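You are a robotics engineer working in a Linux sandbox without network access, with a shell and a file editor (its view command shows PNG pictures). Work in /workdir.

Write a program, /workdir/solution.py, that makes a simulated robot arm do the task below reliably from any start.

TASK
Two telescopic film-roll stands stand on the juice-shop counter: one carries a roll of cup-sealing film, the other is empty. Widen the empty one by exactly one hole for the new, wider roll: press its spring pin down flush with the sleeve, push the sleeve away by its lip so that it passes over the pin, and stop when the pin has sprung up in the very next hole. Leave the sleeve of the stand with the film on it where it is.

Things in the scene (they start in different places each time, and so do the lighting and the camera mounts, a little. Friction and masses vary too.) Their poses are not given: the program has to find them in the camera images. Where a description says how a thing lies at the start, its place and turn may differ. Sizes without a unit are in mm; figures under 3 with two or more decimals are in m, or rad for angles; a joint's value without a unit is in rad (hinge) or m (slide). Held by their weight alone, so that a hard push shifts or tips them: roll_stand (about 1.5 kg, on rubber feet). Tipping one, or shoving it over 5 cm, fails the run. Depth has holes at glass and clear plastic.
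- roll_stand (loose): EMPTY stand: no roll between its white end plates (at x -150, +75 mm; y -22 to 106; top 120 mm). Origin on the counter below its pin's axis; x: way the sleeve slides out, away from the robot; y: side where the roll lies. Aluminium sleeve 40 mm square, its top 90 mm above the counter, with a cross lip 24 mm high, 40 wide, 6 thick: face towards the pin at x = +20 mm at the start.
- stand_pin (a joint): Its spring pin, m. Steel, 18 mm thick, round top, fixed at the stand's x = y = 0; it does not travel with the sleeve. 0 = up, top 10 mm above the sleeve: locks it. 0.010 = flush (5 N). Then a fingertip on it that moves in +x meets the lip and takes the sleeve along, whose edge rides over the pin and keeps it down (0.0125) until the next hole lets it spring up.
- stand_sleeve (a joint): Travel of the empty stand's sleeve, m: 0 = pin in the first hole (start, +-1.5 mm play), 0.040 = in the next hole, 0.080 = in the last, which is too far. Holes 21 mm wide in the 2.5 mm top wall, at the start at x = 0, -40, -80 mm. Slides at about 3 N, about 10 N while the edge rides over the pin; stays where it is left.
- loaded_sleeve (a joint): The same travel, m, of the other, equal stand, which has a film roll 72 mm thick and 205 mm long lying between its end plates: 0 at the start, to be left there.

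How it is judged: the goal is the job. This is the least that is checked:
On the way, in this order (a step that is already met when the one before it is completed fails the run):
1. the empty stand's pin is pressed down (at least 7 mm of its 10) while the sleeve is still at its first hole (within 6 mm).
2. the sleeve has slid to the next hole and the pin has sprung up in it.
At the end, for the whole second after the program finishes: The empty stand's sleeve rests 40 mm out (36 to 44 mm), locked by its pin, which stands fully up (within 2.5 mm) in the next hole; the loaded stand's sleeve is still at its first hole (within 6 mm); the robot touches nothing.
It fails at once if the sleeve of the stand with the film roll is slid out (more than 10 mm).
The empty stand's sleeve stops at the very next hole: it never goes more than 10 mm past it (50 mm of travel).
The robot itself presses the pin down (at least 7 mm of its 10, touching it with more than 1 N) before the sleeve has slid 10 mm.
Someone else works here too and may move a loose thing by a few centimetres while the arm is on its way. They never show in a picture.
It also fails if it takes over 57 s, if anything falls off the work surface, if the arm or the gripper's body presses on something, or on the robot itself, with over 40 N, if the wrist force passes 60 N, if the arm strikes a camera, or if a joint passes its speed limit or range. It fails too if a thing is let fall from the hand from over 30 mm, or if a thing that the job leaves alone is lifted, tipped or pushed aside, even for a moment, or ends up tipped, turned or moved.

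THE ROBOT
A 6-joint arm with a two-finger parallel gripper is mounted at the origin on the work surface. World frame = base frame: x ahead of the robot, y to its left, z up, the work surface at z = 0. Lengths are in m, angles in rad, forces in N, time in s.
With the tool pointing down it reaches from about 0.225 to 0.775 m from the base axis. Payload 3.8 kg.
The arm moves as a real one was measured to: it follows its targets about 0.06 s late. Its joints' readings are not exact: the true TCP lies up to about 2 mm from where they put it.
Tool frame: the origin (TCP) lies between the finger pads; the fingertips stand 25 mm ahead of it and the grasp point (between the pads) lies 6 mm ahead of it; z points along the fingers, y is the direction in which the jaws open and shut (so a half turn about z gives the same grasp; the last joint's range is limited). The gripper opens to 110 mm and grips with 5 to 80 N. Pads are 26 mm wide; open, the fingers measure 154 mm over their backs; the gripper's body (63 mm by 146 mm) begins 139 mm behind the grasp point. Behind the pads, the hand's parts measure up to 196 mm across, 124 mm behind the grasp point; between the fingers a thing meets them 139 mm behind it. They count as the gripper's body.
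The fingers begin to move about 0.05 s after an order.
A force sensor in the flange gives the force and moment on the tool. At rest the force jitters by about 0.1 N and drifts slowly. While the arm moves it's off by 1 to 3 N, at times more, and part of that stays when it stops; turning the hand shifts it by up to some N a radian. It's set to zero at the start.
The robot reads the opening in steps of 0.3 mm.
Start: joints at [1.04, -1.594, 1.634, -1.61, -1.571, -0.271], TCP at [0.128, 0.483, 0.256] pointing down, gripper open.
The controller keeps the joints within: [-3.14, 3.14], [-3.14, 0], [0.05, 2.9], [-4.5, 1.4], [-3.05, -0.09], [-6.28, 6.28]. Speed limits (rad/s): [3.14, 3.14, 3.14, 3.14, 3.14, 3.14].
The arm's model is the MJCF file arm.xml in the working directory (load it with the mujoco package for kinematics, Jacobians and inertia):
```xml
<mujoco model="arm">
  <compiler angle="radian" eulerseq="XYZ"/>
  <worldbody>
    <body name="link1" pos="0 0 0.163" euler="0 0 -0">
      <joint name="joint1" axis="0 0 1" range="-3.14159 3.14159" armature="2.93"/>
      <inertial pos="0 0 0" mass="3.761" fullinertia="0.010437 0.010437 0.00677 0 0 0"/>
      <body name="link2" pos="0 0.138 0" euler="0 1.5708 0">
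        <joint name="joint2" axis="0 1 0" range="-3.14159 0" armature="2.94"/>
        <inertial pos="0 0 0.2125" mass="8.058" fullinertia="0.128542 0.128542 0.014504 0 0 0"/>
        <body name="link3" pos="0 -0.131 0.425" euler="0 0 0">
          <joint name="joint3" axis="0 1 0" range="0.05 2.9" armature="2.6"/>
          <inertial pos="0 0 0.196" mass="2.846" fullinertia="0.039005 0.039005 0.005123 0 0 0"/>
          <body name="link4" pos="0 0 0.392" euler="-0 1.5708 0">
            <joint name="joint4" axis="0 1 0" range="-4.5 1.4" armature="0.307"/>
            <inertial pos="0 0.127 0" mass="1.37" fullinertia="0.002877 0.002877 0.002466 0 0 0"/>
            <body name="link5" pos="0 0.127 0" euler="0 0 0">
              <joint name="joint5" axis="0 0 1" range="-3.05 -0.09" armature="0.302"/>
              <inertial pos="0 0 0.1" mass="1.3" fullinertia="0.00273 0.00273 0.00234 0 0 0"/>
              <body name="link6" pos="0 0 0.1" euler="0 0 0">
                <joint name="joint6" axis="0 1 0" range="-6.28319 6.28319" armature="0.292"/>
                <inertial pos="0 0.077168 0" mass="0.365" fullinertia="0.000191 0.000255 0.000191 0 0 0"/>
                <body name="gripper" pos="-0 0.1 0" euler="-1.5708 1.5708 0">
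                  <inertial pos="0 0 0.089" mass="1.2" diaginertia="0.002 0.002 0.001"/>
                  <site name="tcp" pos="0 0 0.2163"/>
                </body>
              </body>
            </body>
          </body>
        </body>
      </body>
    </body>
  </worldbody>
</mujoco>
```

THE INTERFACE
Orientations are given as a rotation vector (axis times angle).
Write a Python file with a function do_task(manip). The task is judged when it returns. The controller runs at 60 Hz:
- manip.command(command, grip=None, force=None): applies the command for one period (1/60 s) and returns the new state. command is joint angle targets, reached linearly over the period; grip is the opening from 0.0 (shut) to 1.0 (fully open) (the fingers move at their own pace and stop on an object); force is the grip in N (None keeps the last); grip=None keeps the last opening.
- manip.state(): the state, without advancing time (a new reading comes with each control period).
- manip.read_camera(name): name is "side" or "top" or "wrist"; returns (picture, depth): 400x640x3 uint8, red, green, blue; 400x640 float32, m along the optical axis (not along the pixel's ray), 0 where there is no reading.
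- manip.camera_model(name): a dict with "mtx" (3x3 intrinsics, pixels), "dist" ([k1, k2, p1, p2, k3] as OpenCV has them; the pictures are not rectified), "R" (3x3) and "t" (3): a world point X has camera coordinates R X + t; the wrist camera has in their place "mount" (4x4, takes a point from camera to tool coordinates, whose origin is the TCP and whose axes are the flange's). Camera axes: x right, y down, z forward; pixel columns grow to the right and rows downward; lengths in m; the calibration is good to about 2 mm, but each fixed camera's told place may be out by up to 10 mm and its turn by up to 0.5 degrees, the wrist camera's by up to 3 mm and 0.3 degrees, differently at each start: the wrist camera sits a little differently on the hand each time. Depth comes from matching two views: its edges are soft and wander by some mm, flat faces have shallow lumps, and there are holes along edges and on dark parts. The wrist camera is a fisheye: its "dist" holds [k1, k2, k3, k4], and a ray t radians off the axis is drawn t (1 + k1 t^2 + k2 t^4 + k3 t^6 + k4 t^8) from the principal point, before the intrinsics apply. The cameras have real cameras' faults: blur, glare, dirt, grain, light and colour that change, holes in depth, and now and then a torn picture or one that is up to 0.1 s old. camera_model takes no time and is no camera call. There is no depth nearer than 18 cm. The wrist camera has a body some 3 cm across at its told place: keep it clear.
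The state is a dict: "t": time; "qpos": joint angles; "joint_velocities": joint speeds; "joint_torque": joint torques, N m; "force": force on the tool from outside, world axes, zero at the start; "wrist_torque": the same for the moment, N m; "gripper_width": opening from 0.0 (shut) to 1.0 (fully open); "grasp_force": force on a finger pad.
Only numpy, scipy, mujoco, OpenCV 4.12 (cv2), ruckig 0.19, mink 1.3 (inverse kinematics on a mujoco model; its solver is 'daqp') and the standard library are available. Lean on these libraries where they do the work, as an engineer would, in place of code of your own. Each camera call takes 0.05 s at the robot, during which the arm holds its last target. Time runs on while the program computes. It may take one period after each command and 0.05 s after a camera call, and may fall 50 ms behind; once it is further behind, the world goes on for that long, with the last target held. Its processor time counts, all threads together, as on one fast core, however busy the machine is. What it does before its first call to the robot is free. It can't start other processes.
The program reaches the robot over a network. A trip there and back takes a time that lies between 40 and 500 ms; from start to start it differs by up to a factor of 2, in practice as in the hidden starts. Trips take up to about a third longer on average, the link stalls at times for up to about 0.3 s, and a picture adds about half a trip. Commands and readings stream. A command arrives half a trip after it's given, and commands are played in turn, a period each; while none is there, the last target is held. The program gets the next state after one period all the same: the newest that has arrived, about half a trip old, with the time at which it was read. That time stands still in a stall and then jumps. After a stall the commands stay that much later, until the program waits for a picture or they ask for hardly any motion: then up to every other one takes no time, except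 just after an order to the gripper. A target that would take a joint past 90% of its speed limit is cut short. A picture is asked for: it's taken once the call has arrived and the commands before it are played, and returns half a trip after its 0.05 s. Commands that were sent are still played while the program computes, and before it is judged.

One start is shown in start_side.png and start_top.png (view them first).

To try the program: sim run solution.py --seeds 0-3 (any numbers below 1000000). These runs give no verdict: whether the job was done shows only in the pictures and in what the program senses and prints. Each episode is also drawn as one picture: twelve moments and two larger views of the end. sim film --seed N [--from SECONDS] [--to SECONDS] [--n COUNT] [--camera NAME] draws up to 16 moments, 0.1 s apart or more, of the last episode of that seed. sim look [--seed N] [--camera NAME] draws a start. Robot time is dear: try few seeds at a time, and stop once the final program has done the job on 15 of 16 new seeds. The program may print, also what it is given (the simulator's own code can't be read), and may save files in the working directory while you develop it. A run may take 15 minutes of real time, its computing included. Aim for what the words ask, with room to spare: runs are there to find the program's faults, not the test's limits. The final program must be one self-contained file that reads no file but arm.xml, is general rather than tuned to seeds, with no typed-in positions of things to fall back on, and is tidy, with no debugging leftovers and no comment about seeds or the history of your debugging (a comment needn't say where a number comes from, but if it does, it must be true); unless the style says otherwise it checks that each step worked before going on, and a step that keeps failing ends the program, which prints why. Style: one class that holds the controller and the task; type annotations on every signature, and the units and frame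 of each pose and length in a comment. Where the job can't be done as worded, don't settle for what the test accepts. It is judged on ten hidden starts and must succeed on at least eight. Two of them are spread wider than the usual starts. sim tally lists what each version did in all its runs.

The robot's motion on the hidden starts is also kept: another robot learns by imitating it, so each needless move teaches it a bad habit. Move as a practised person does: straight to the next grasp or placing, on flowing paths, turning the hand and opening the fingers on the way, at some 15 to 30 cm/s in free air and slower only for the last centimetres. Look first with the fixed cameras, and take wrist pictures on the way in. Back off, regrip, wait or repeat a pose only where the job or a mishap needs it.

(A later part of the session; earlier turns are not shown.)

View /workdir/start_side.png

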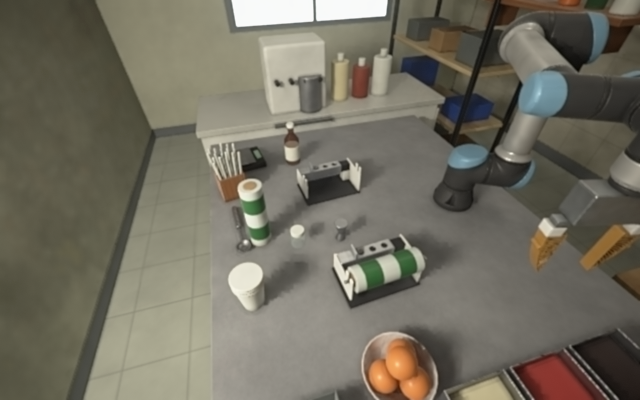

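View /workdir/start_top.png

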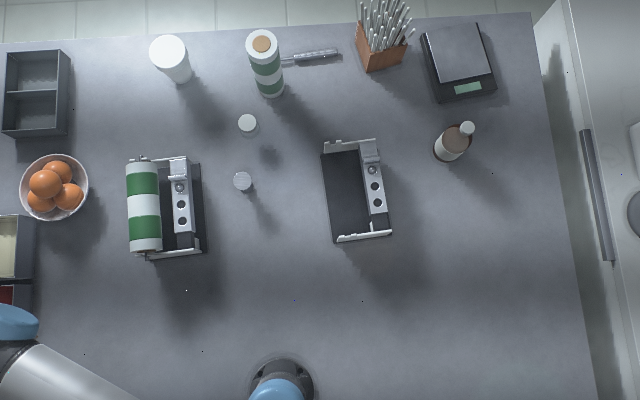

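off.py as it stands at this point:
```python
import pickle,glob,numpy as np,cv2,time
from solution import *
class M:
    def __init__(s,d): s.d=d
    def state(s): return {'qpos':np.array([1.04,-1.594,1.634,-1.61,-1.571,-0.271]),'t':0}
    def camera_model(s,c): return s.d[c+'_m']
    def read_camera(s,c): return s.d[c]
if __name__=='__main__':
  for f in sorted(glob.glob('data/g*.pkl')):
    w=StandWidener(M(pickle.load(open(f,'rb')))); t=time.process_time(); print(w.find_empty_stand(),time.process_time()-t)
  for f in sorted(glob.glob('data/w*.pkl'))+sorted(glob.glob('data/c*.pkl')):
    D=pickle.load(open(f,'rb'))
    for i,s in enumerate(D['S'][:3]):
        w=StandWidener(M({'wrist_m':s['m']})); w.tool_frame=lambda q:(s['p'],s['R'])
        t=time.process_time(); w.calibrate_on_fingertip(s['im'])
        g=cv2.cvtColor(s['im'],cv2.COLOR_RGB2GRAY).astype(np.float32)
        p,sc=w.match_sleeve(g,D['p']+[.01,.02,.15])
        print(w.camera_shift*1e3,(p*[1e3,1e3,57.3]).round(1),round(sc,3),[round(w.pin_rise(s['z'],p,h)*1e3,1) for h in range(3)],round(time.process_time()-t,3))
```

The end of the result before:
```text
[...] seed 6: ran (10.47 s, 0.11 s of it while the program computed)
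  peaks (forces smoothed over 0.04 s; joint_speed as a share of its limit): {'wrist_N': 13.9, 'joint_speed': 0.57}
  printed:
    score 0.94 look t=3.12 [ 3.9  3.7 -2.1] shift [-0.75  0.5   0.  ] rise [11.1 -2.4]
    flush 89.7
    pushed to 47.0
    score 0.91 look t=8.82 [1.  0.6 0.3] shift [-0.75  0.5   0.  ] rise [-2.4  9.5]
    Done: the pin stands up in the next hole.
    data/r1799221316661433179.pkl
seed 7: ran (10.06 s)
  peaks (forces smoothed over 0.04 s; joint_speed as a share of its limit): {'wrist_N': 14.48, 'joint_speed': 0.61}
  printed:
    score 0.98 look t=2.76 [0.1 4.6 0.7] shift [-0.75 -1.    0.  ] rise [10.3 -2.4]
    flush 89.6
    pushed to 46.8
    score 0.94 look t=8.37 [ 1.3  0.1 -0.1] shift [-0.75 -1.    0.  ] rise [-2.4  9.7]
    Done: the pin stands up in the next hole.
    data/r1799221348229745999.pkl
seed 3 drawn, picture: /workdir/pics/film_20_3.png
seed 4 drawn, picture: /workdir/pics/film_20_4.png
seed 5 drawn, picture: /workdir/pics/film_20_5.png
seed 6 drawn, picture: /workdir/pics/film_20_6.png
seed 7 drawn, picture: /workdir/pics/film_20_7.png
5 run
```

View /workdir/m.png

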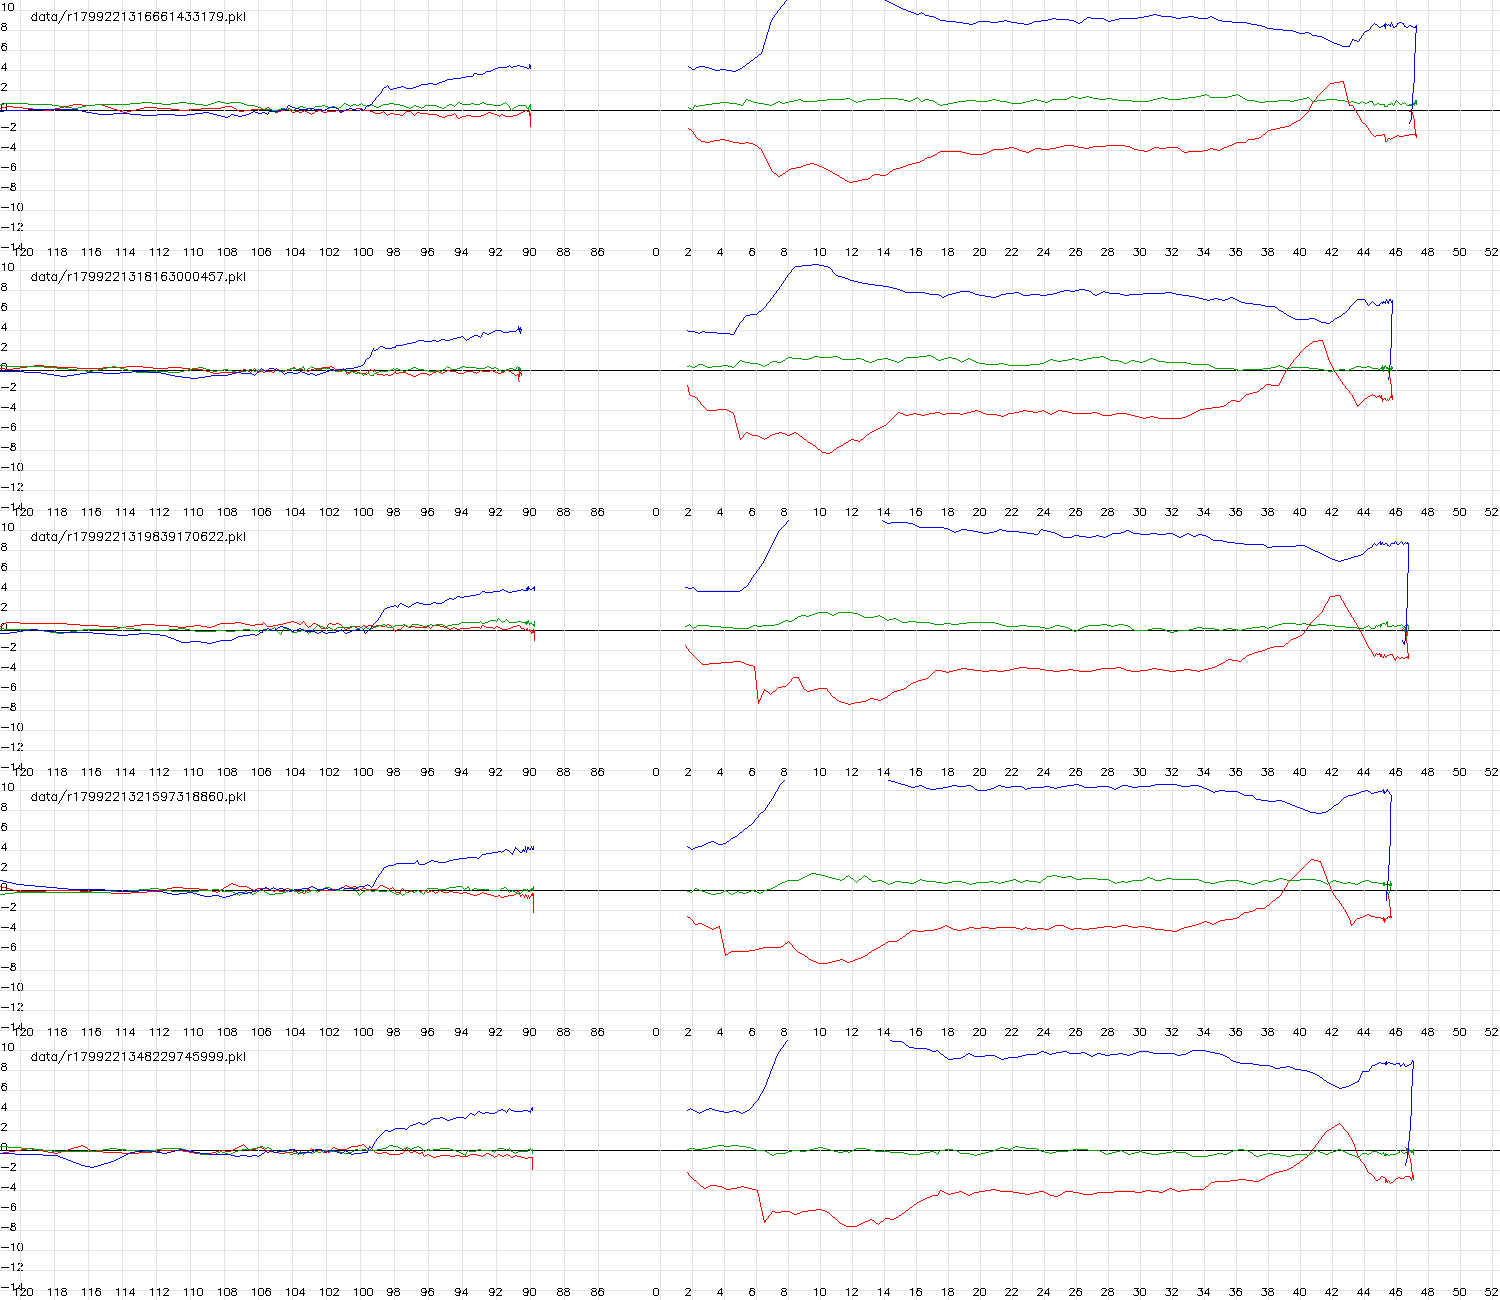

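```bash
cd /workdir; cat > v6.py <<'E'
from off import *
import sys
o=[]
for f in sorted(glob.glob('data/r*.pkl'))[-int(sys.argv[1]):]:
    D=pickle.load(open(f,'rb')); row=[]; sh=[]
    for c,(im,z),j,q,t,m in [p for p in D['pics'] if p[0]=='wrist'][:2]:
        w=StandWidener(M({'wrist_m':m})); w.calibrate_on_fingertip(im); sh.append(w.camera_shift*1e3)
        a=cv2.resize(((im[190:230,297:347,::-1]/255)**.7*255).astype(np.uint8),None,fx=8,fy=8,interpolation=cv2.INTER_CUBIC)
        px,_=w.project(np.array([[-.013+.55*.015,-.015,.025],[-.013,0,.025],[-.013+.55*.015,.015,.025]]))
        cv2.polylines(a,[((px-[297,190]+.5)*8).astype(np.int32)],False,(0,255,0)); row.append(a)
        w.joints=j; pl=D['ev'][len(row)-1][2]; s,p=w.rectify(z,pl,(-100,-15),(13,17),0); sh.append(round(float(np.median((p-s)[s>0]))*1e3,1))
    print(f,sh); o.append(np.hstack(row))
if len(o)%2:o.append(o[0]*0)
cv2.imwrite('m.png',np.vstack([np.hstack(o[i:i+2]) for i in range(0,len(o),2)]))
E
python v6.py 7
```

View /workdir/m.png

View /workdir/pics/film_20_5.png

```text
data/r1799221167541491292.pkl [array([0.25, 1.  , 0.  ]), 1.7, array([0.25, 1.25, 0.  ]), 1.6]
data/r1799221167675979425.pkl [array([ 1.75, -0.75,  0.  ]), -1.9, array([2., 0., 0.]), -1.9]
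data/r1799221316661433179.pkl [array([-0.75,  0.5 ,  0.  ]), 2.7, array([-1. ,  1.5,  0. ]), 2.6]
data/r1799221318163000457.pkl [array([ 1.75, -1.  ,  0.  ]), -1.9, array([1.25, 0.25, 0.  ]), -2.1]
data/r1799221319839170622.pkl [array([0.25, 0.5 , 0.  ]), 1.5, array([0.25, 0.75, 0.  ]), 1.7]
data/r1799221321597318860.pkl [array([4.5, 2. , 0. ]), -1.3, array([5.75, 2.  , 0.  ]), -1.3]
data/r1799221348229745999.pkl [array([-0.75, -1.  ,  0.  ]), 0.3, array([-0.5 , -0.25,  0.  ]), 0.5]
```

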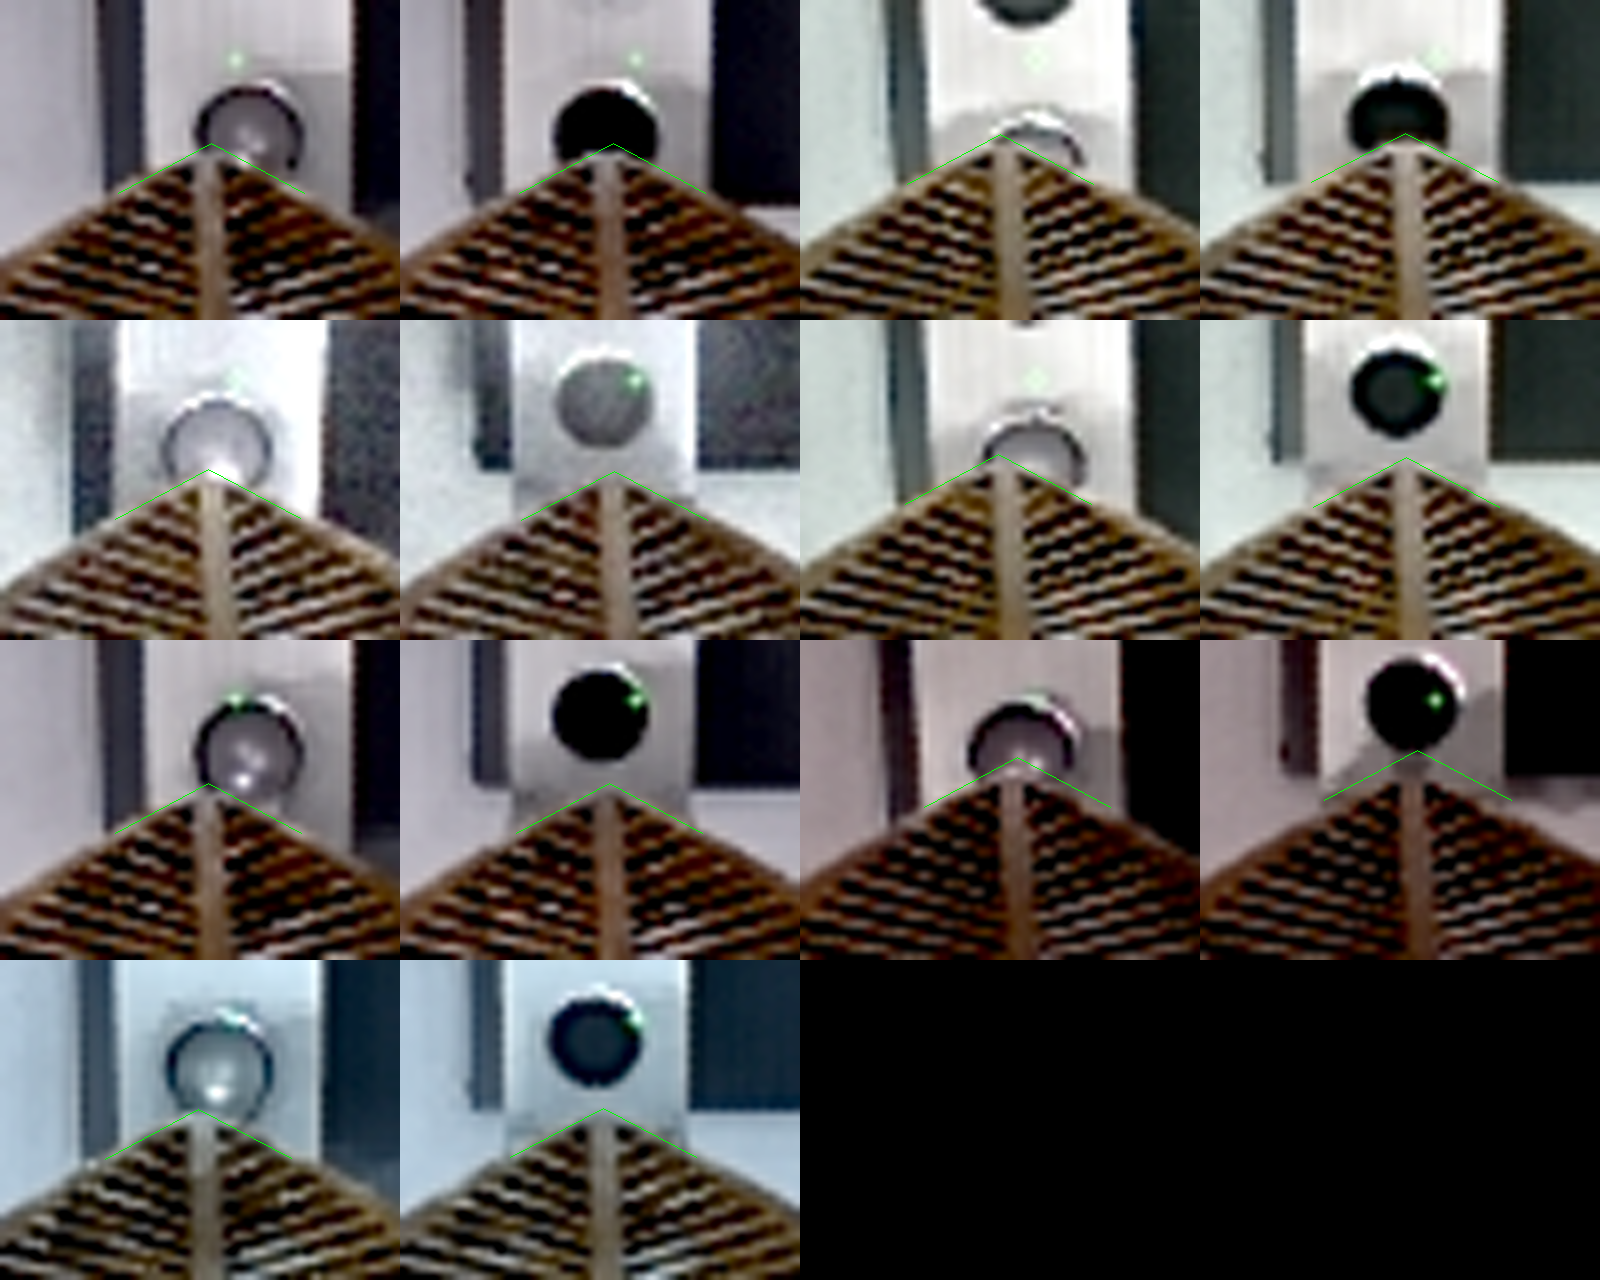

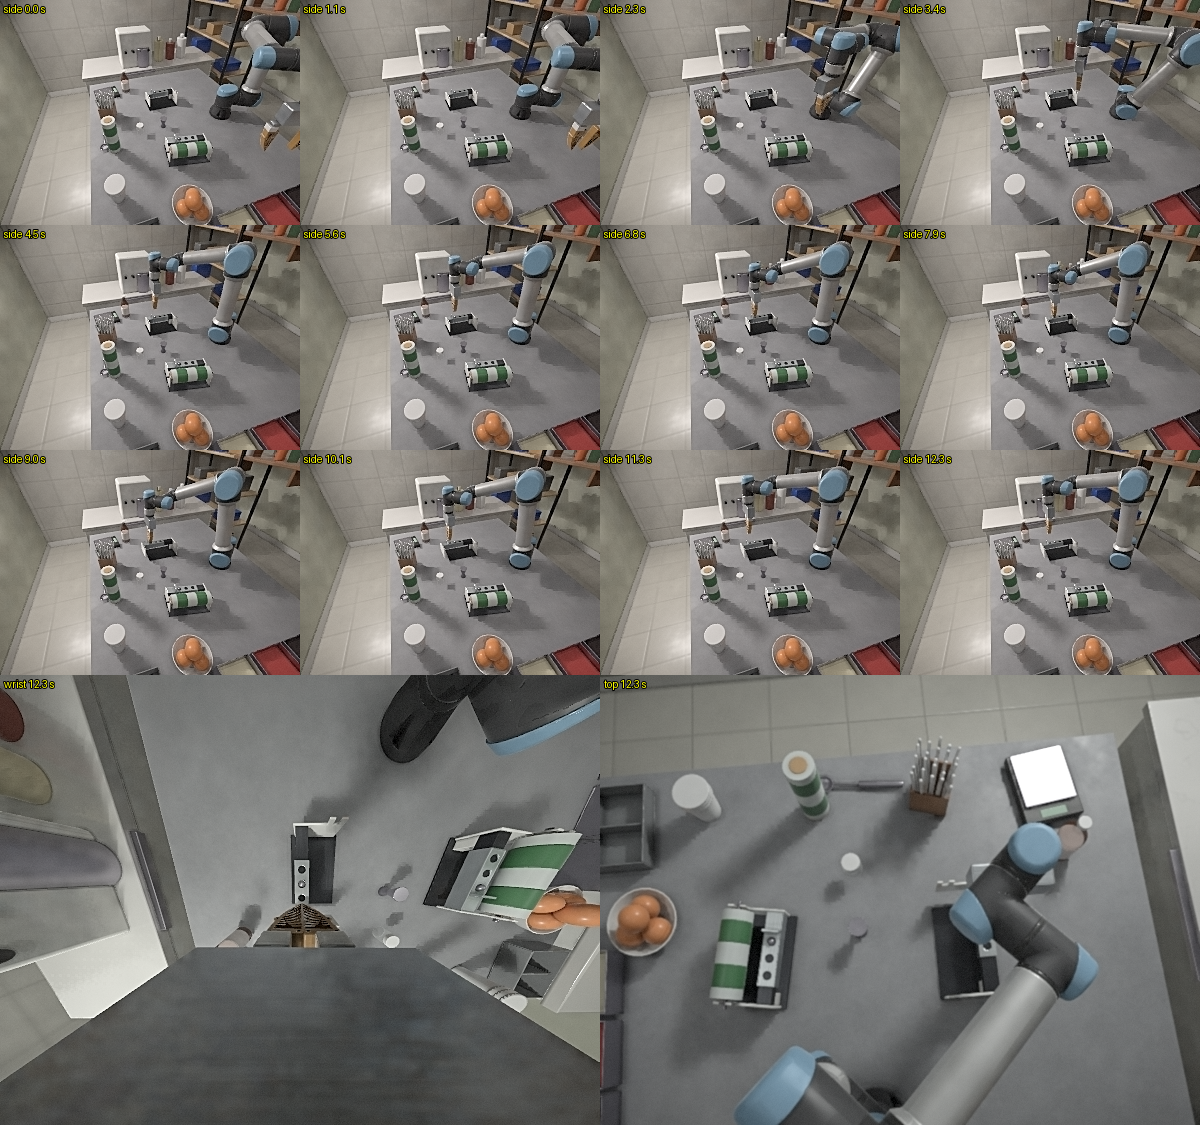

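```bash
cd /workdir; cat > v7.py <<'E'
from off import *
fs=sorted(glob.glob('data/r*.pkl')); lips=[6.8,6.0,5.5,4.8,6.5,4.8,6.1,4.0,6.3]
Ds=[pickle.load(open(f,'rb')) for f in fs[:9]]
def cal(w,picture,mode,pf,blur):
    x, y = np.meshgrid(np.arange(-56, 73) * MM / 4, np.arange(-88, 89) * MM / 4, indexing="ij")
    pixels, _ = w.project(np.dstack([x - BLADE_HALF_LENGTH, y, np.full_like(x, TIP_AHEAD)]))
    c=cv2.remap(picture.astype(np.float32),pixels,None,cv2.INTER_LINEAR)
    if blur: c=cv2.GaussianBlur(c,(0,0),blur)
    bg=c[:32].mean((0,1)); 
    if mode>0: c=c/bg; k=[0,.4,.15,1.5][mode]
    else: k=60
    patch=(c[...,0]-c[...,2])/(c.sum(2)+k)
    b,f=np.percentile(patch[:32],70),np.percentile(patch[-32:,48:-48],pf)
    patch=np.clip(patch,b,f).astype(np.float32); reach=28
    wedge = (x > 0.55 * np.abs(y))[reach:-reach, reach:-reach].astype(np.float32)
    sc=cv2.matchTemplate(patch, cv2.GaussianBlur(wedge, (0, 0), 3), cv2.TM_CCOEFF_NORMED)
    _, s, _, (column, row) = cv2.minMaxLoc(sc); return (reach-row)/4,(reach-column)/4,s
np.set_printoptions(precision=2,suppress=True,linewidth=200)
w=StandWidener(M({'wrist_m':Ds[0]['pics'][1][5]}))
tr=np.array([D['shift'][0]*1e3+l-7 for D,l in zip(Ds,lips)]); print(tr)
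for mode in range(4):
  for pf in(35,60,80):
    for blur in(0,4):
        r=np.array([[cal(w,p[1][0],mode,pf,blur) for p in D['pics'][1:3]] for D in Ds]); e=r[...,0]-tr[:,None]
        print(mode,pf,blur,'bias %.2f sd %.2f ydiff %.2f minscore %.2f'%(e.mean(),e.std(),(r[:,0,1]-r[:,1,1]).std(),r[...,2].min()),e.mean(1))
E
python v7.py
```

```text
[-2.95 -1.75 -1.25 -0.45 -1.25 -0.45 -0.65  1.5  -1.45]
0 35 0 bias 1.23 sd 0.84 ydiff 0.62 minscore 0.86 [0.33 0.75 1.38 2.2  0.38 1.83 0.78 2.75 0.7 ]
0 35 4 bias 0.94 sd 0.86 ydiff 0.70 minscore 0.91 [0.2  0.38 0.75 2.08 0.25 1.83 0.28 2.25 0.45]
0 60 0 bias 0.98 sd 0.72 ydiff 0.59 minscore 0.81 [0.2  0.62 1.25 1.7  0.12 1.58 0.65 2.25 0.45]
0 60 4 bias 0.63 sd 0.70 ydiff 0.74 minscore 0.90 [-0.05  0.25  0.62  1.7  -0.12  1.45  0.15  1.5   0.2 ]
0 80 0 bias 0.84 sd 0.70 ydiff 0.60 minscore 0.79 [ 0.08  0.62  1.12  1.45 -0.12  1.33  0.53  2.12  0.45]
0 80 4 bias 0.44 sd 0.63 ydiff 0.80 minscore 0.88 [-0.17  0.    0.38  1.33 -0.25  1.2   0.03  1.25  0.2 ]
1 35 0 bias 1.06 sd 0.66 ydiff 0.59 minscore 0.88 [0.33 0.62 1.25 2.08 0.38 1.83 0.65 1.75 0.7 ]
1 35 4 bias 0.77 sd 0.75 ydiff 0.70 minscore 0.91 [0.2  0.25 0.62 2.08 0.25 1.83 0.03 1.25 0.45]
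1 60 0 bias 0.87 sd 0.60 ydiff 0.69 minscore 0.85 [0.08 0.62 1.25 1.7  0.12 1.58 0.53 1.38 0.58]
1 60 4 bias 0.45 sd 0.65 ydiff 0.80 minscore 0.90 [-0.05  0.    0.38  1.58 -0.12  1.33 -0.22  0.88  0.33]
1 80 0 bias 0.73 sd 0.60 ydiff 0.63 minscore 0.82 [ 0.08  0.62  1.    1.45 -0.12  1.45  0.15  1.38  0.58]
1 80 4 bias 0.27 sd 0.58 ydiff 0.82 minscore 0.88 [-0.17  0.    0.25  1.2  -0.25  1.08 -0.35  0.62  0.08]
2 35 0 bias 0.97 sd 0.66 ydiff 0.58 minscore 0.84 [0.33 0.62 1.25 2.08 0.25 1.7  0.53 1.5  0.45]
2 35 4 bias 0.56 sd 0.71 ydiff 0.71 minscore 0.90 [ 0.2   0.    0.38  1.83  0.25  1.58 -0.22  0.88  0.2 ]
2 60 0 bias 0.62 sd 0.62 ydiff 0.58 minscore 0.82 [ 0.08  0.38  0.62  1.45 -0.12  1.45  0.03  1.38  0.33]
2 60 4 bias 0.23 sd 0.68 ydiff 0.64 minscore 0.88 [-0.17 -0.12  0.    1.45 -0.38  1.2  -0.47  0.62 -0.05]
2 80 0 bias 0.45 sd 0.56 ydiff 0.54 minscore 0.79 [-0.05  0.38  0.38  1.2  -0.25  1.2  -0.1   1.12  0.2 ]
2 80 4 bias 0.08 sd 0.55 ydiff 0.76 minscore 0.86 [-0.17 -0.25  0.    0.95 -0.38  0.95 -0.6   0.38 -0.17]
3 35 0 bias 1.49 sd 0.75 ydiff 0.64 minscore 0.87 [0.45 1.12 1.62 2.45 0.62 2.08 1.03 2.62 1.45]
3 35 4 bias 1.26 sd 0.76 ydiff 0.77 minscore 0.91 [0.45 0.75 1.38 2.45 0.5  1.95 0.65 2.12 1.08]
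3 60 0 bias 1.29 sd 0.70 ydiff 0.68 minscore 0.83 [0.33 0.88 1.5  2.2  0.38 1.83 0.9  2.25 1.33]
3 60 4 bias 0.98 sd 0.70 ydiff 0.83 minscore 0.91 [0.2  0.5  1.12 2.08 0.25 1.7  0.4  1.62 0.95]
3 80 0 bias 1.20 sd 0.59 ydiff 0.72 minscore 0.80 [0.33 0.88 1.5  1.95 0.38 1.7  0.9  1.88 1.33]
3 80 4 bias 0.88 sd 0.61 ydiff 0.87 minscore 0.90 [0.2  0.38 1.12 1.83 0.25 1.58 0.4  1.38 0.83]
```

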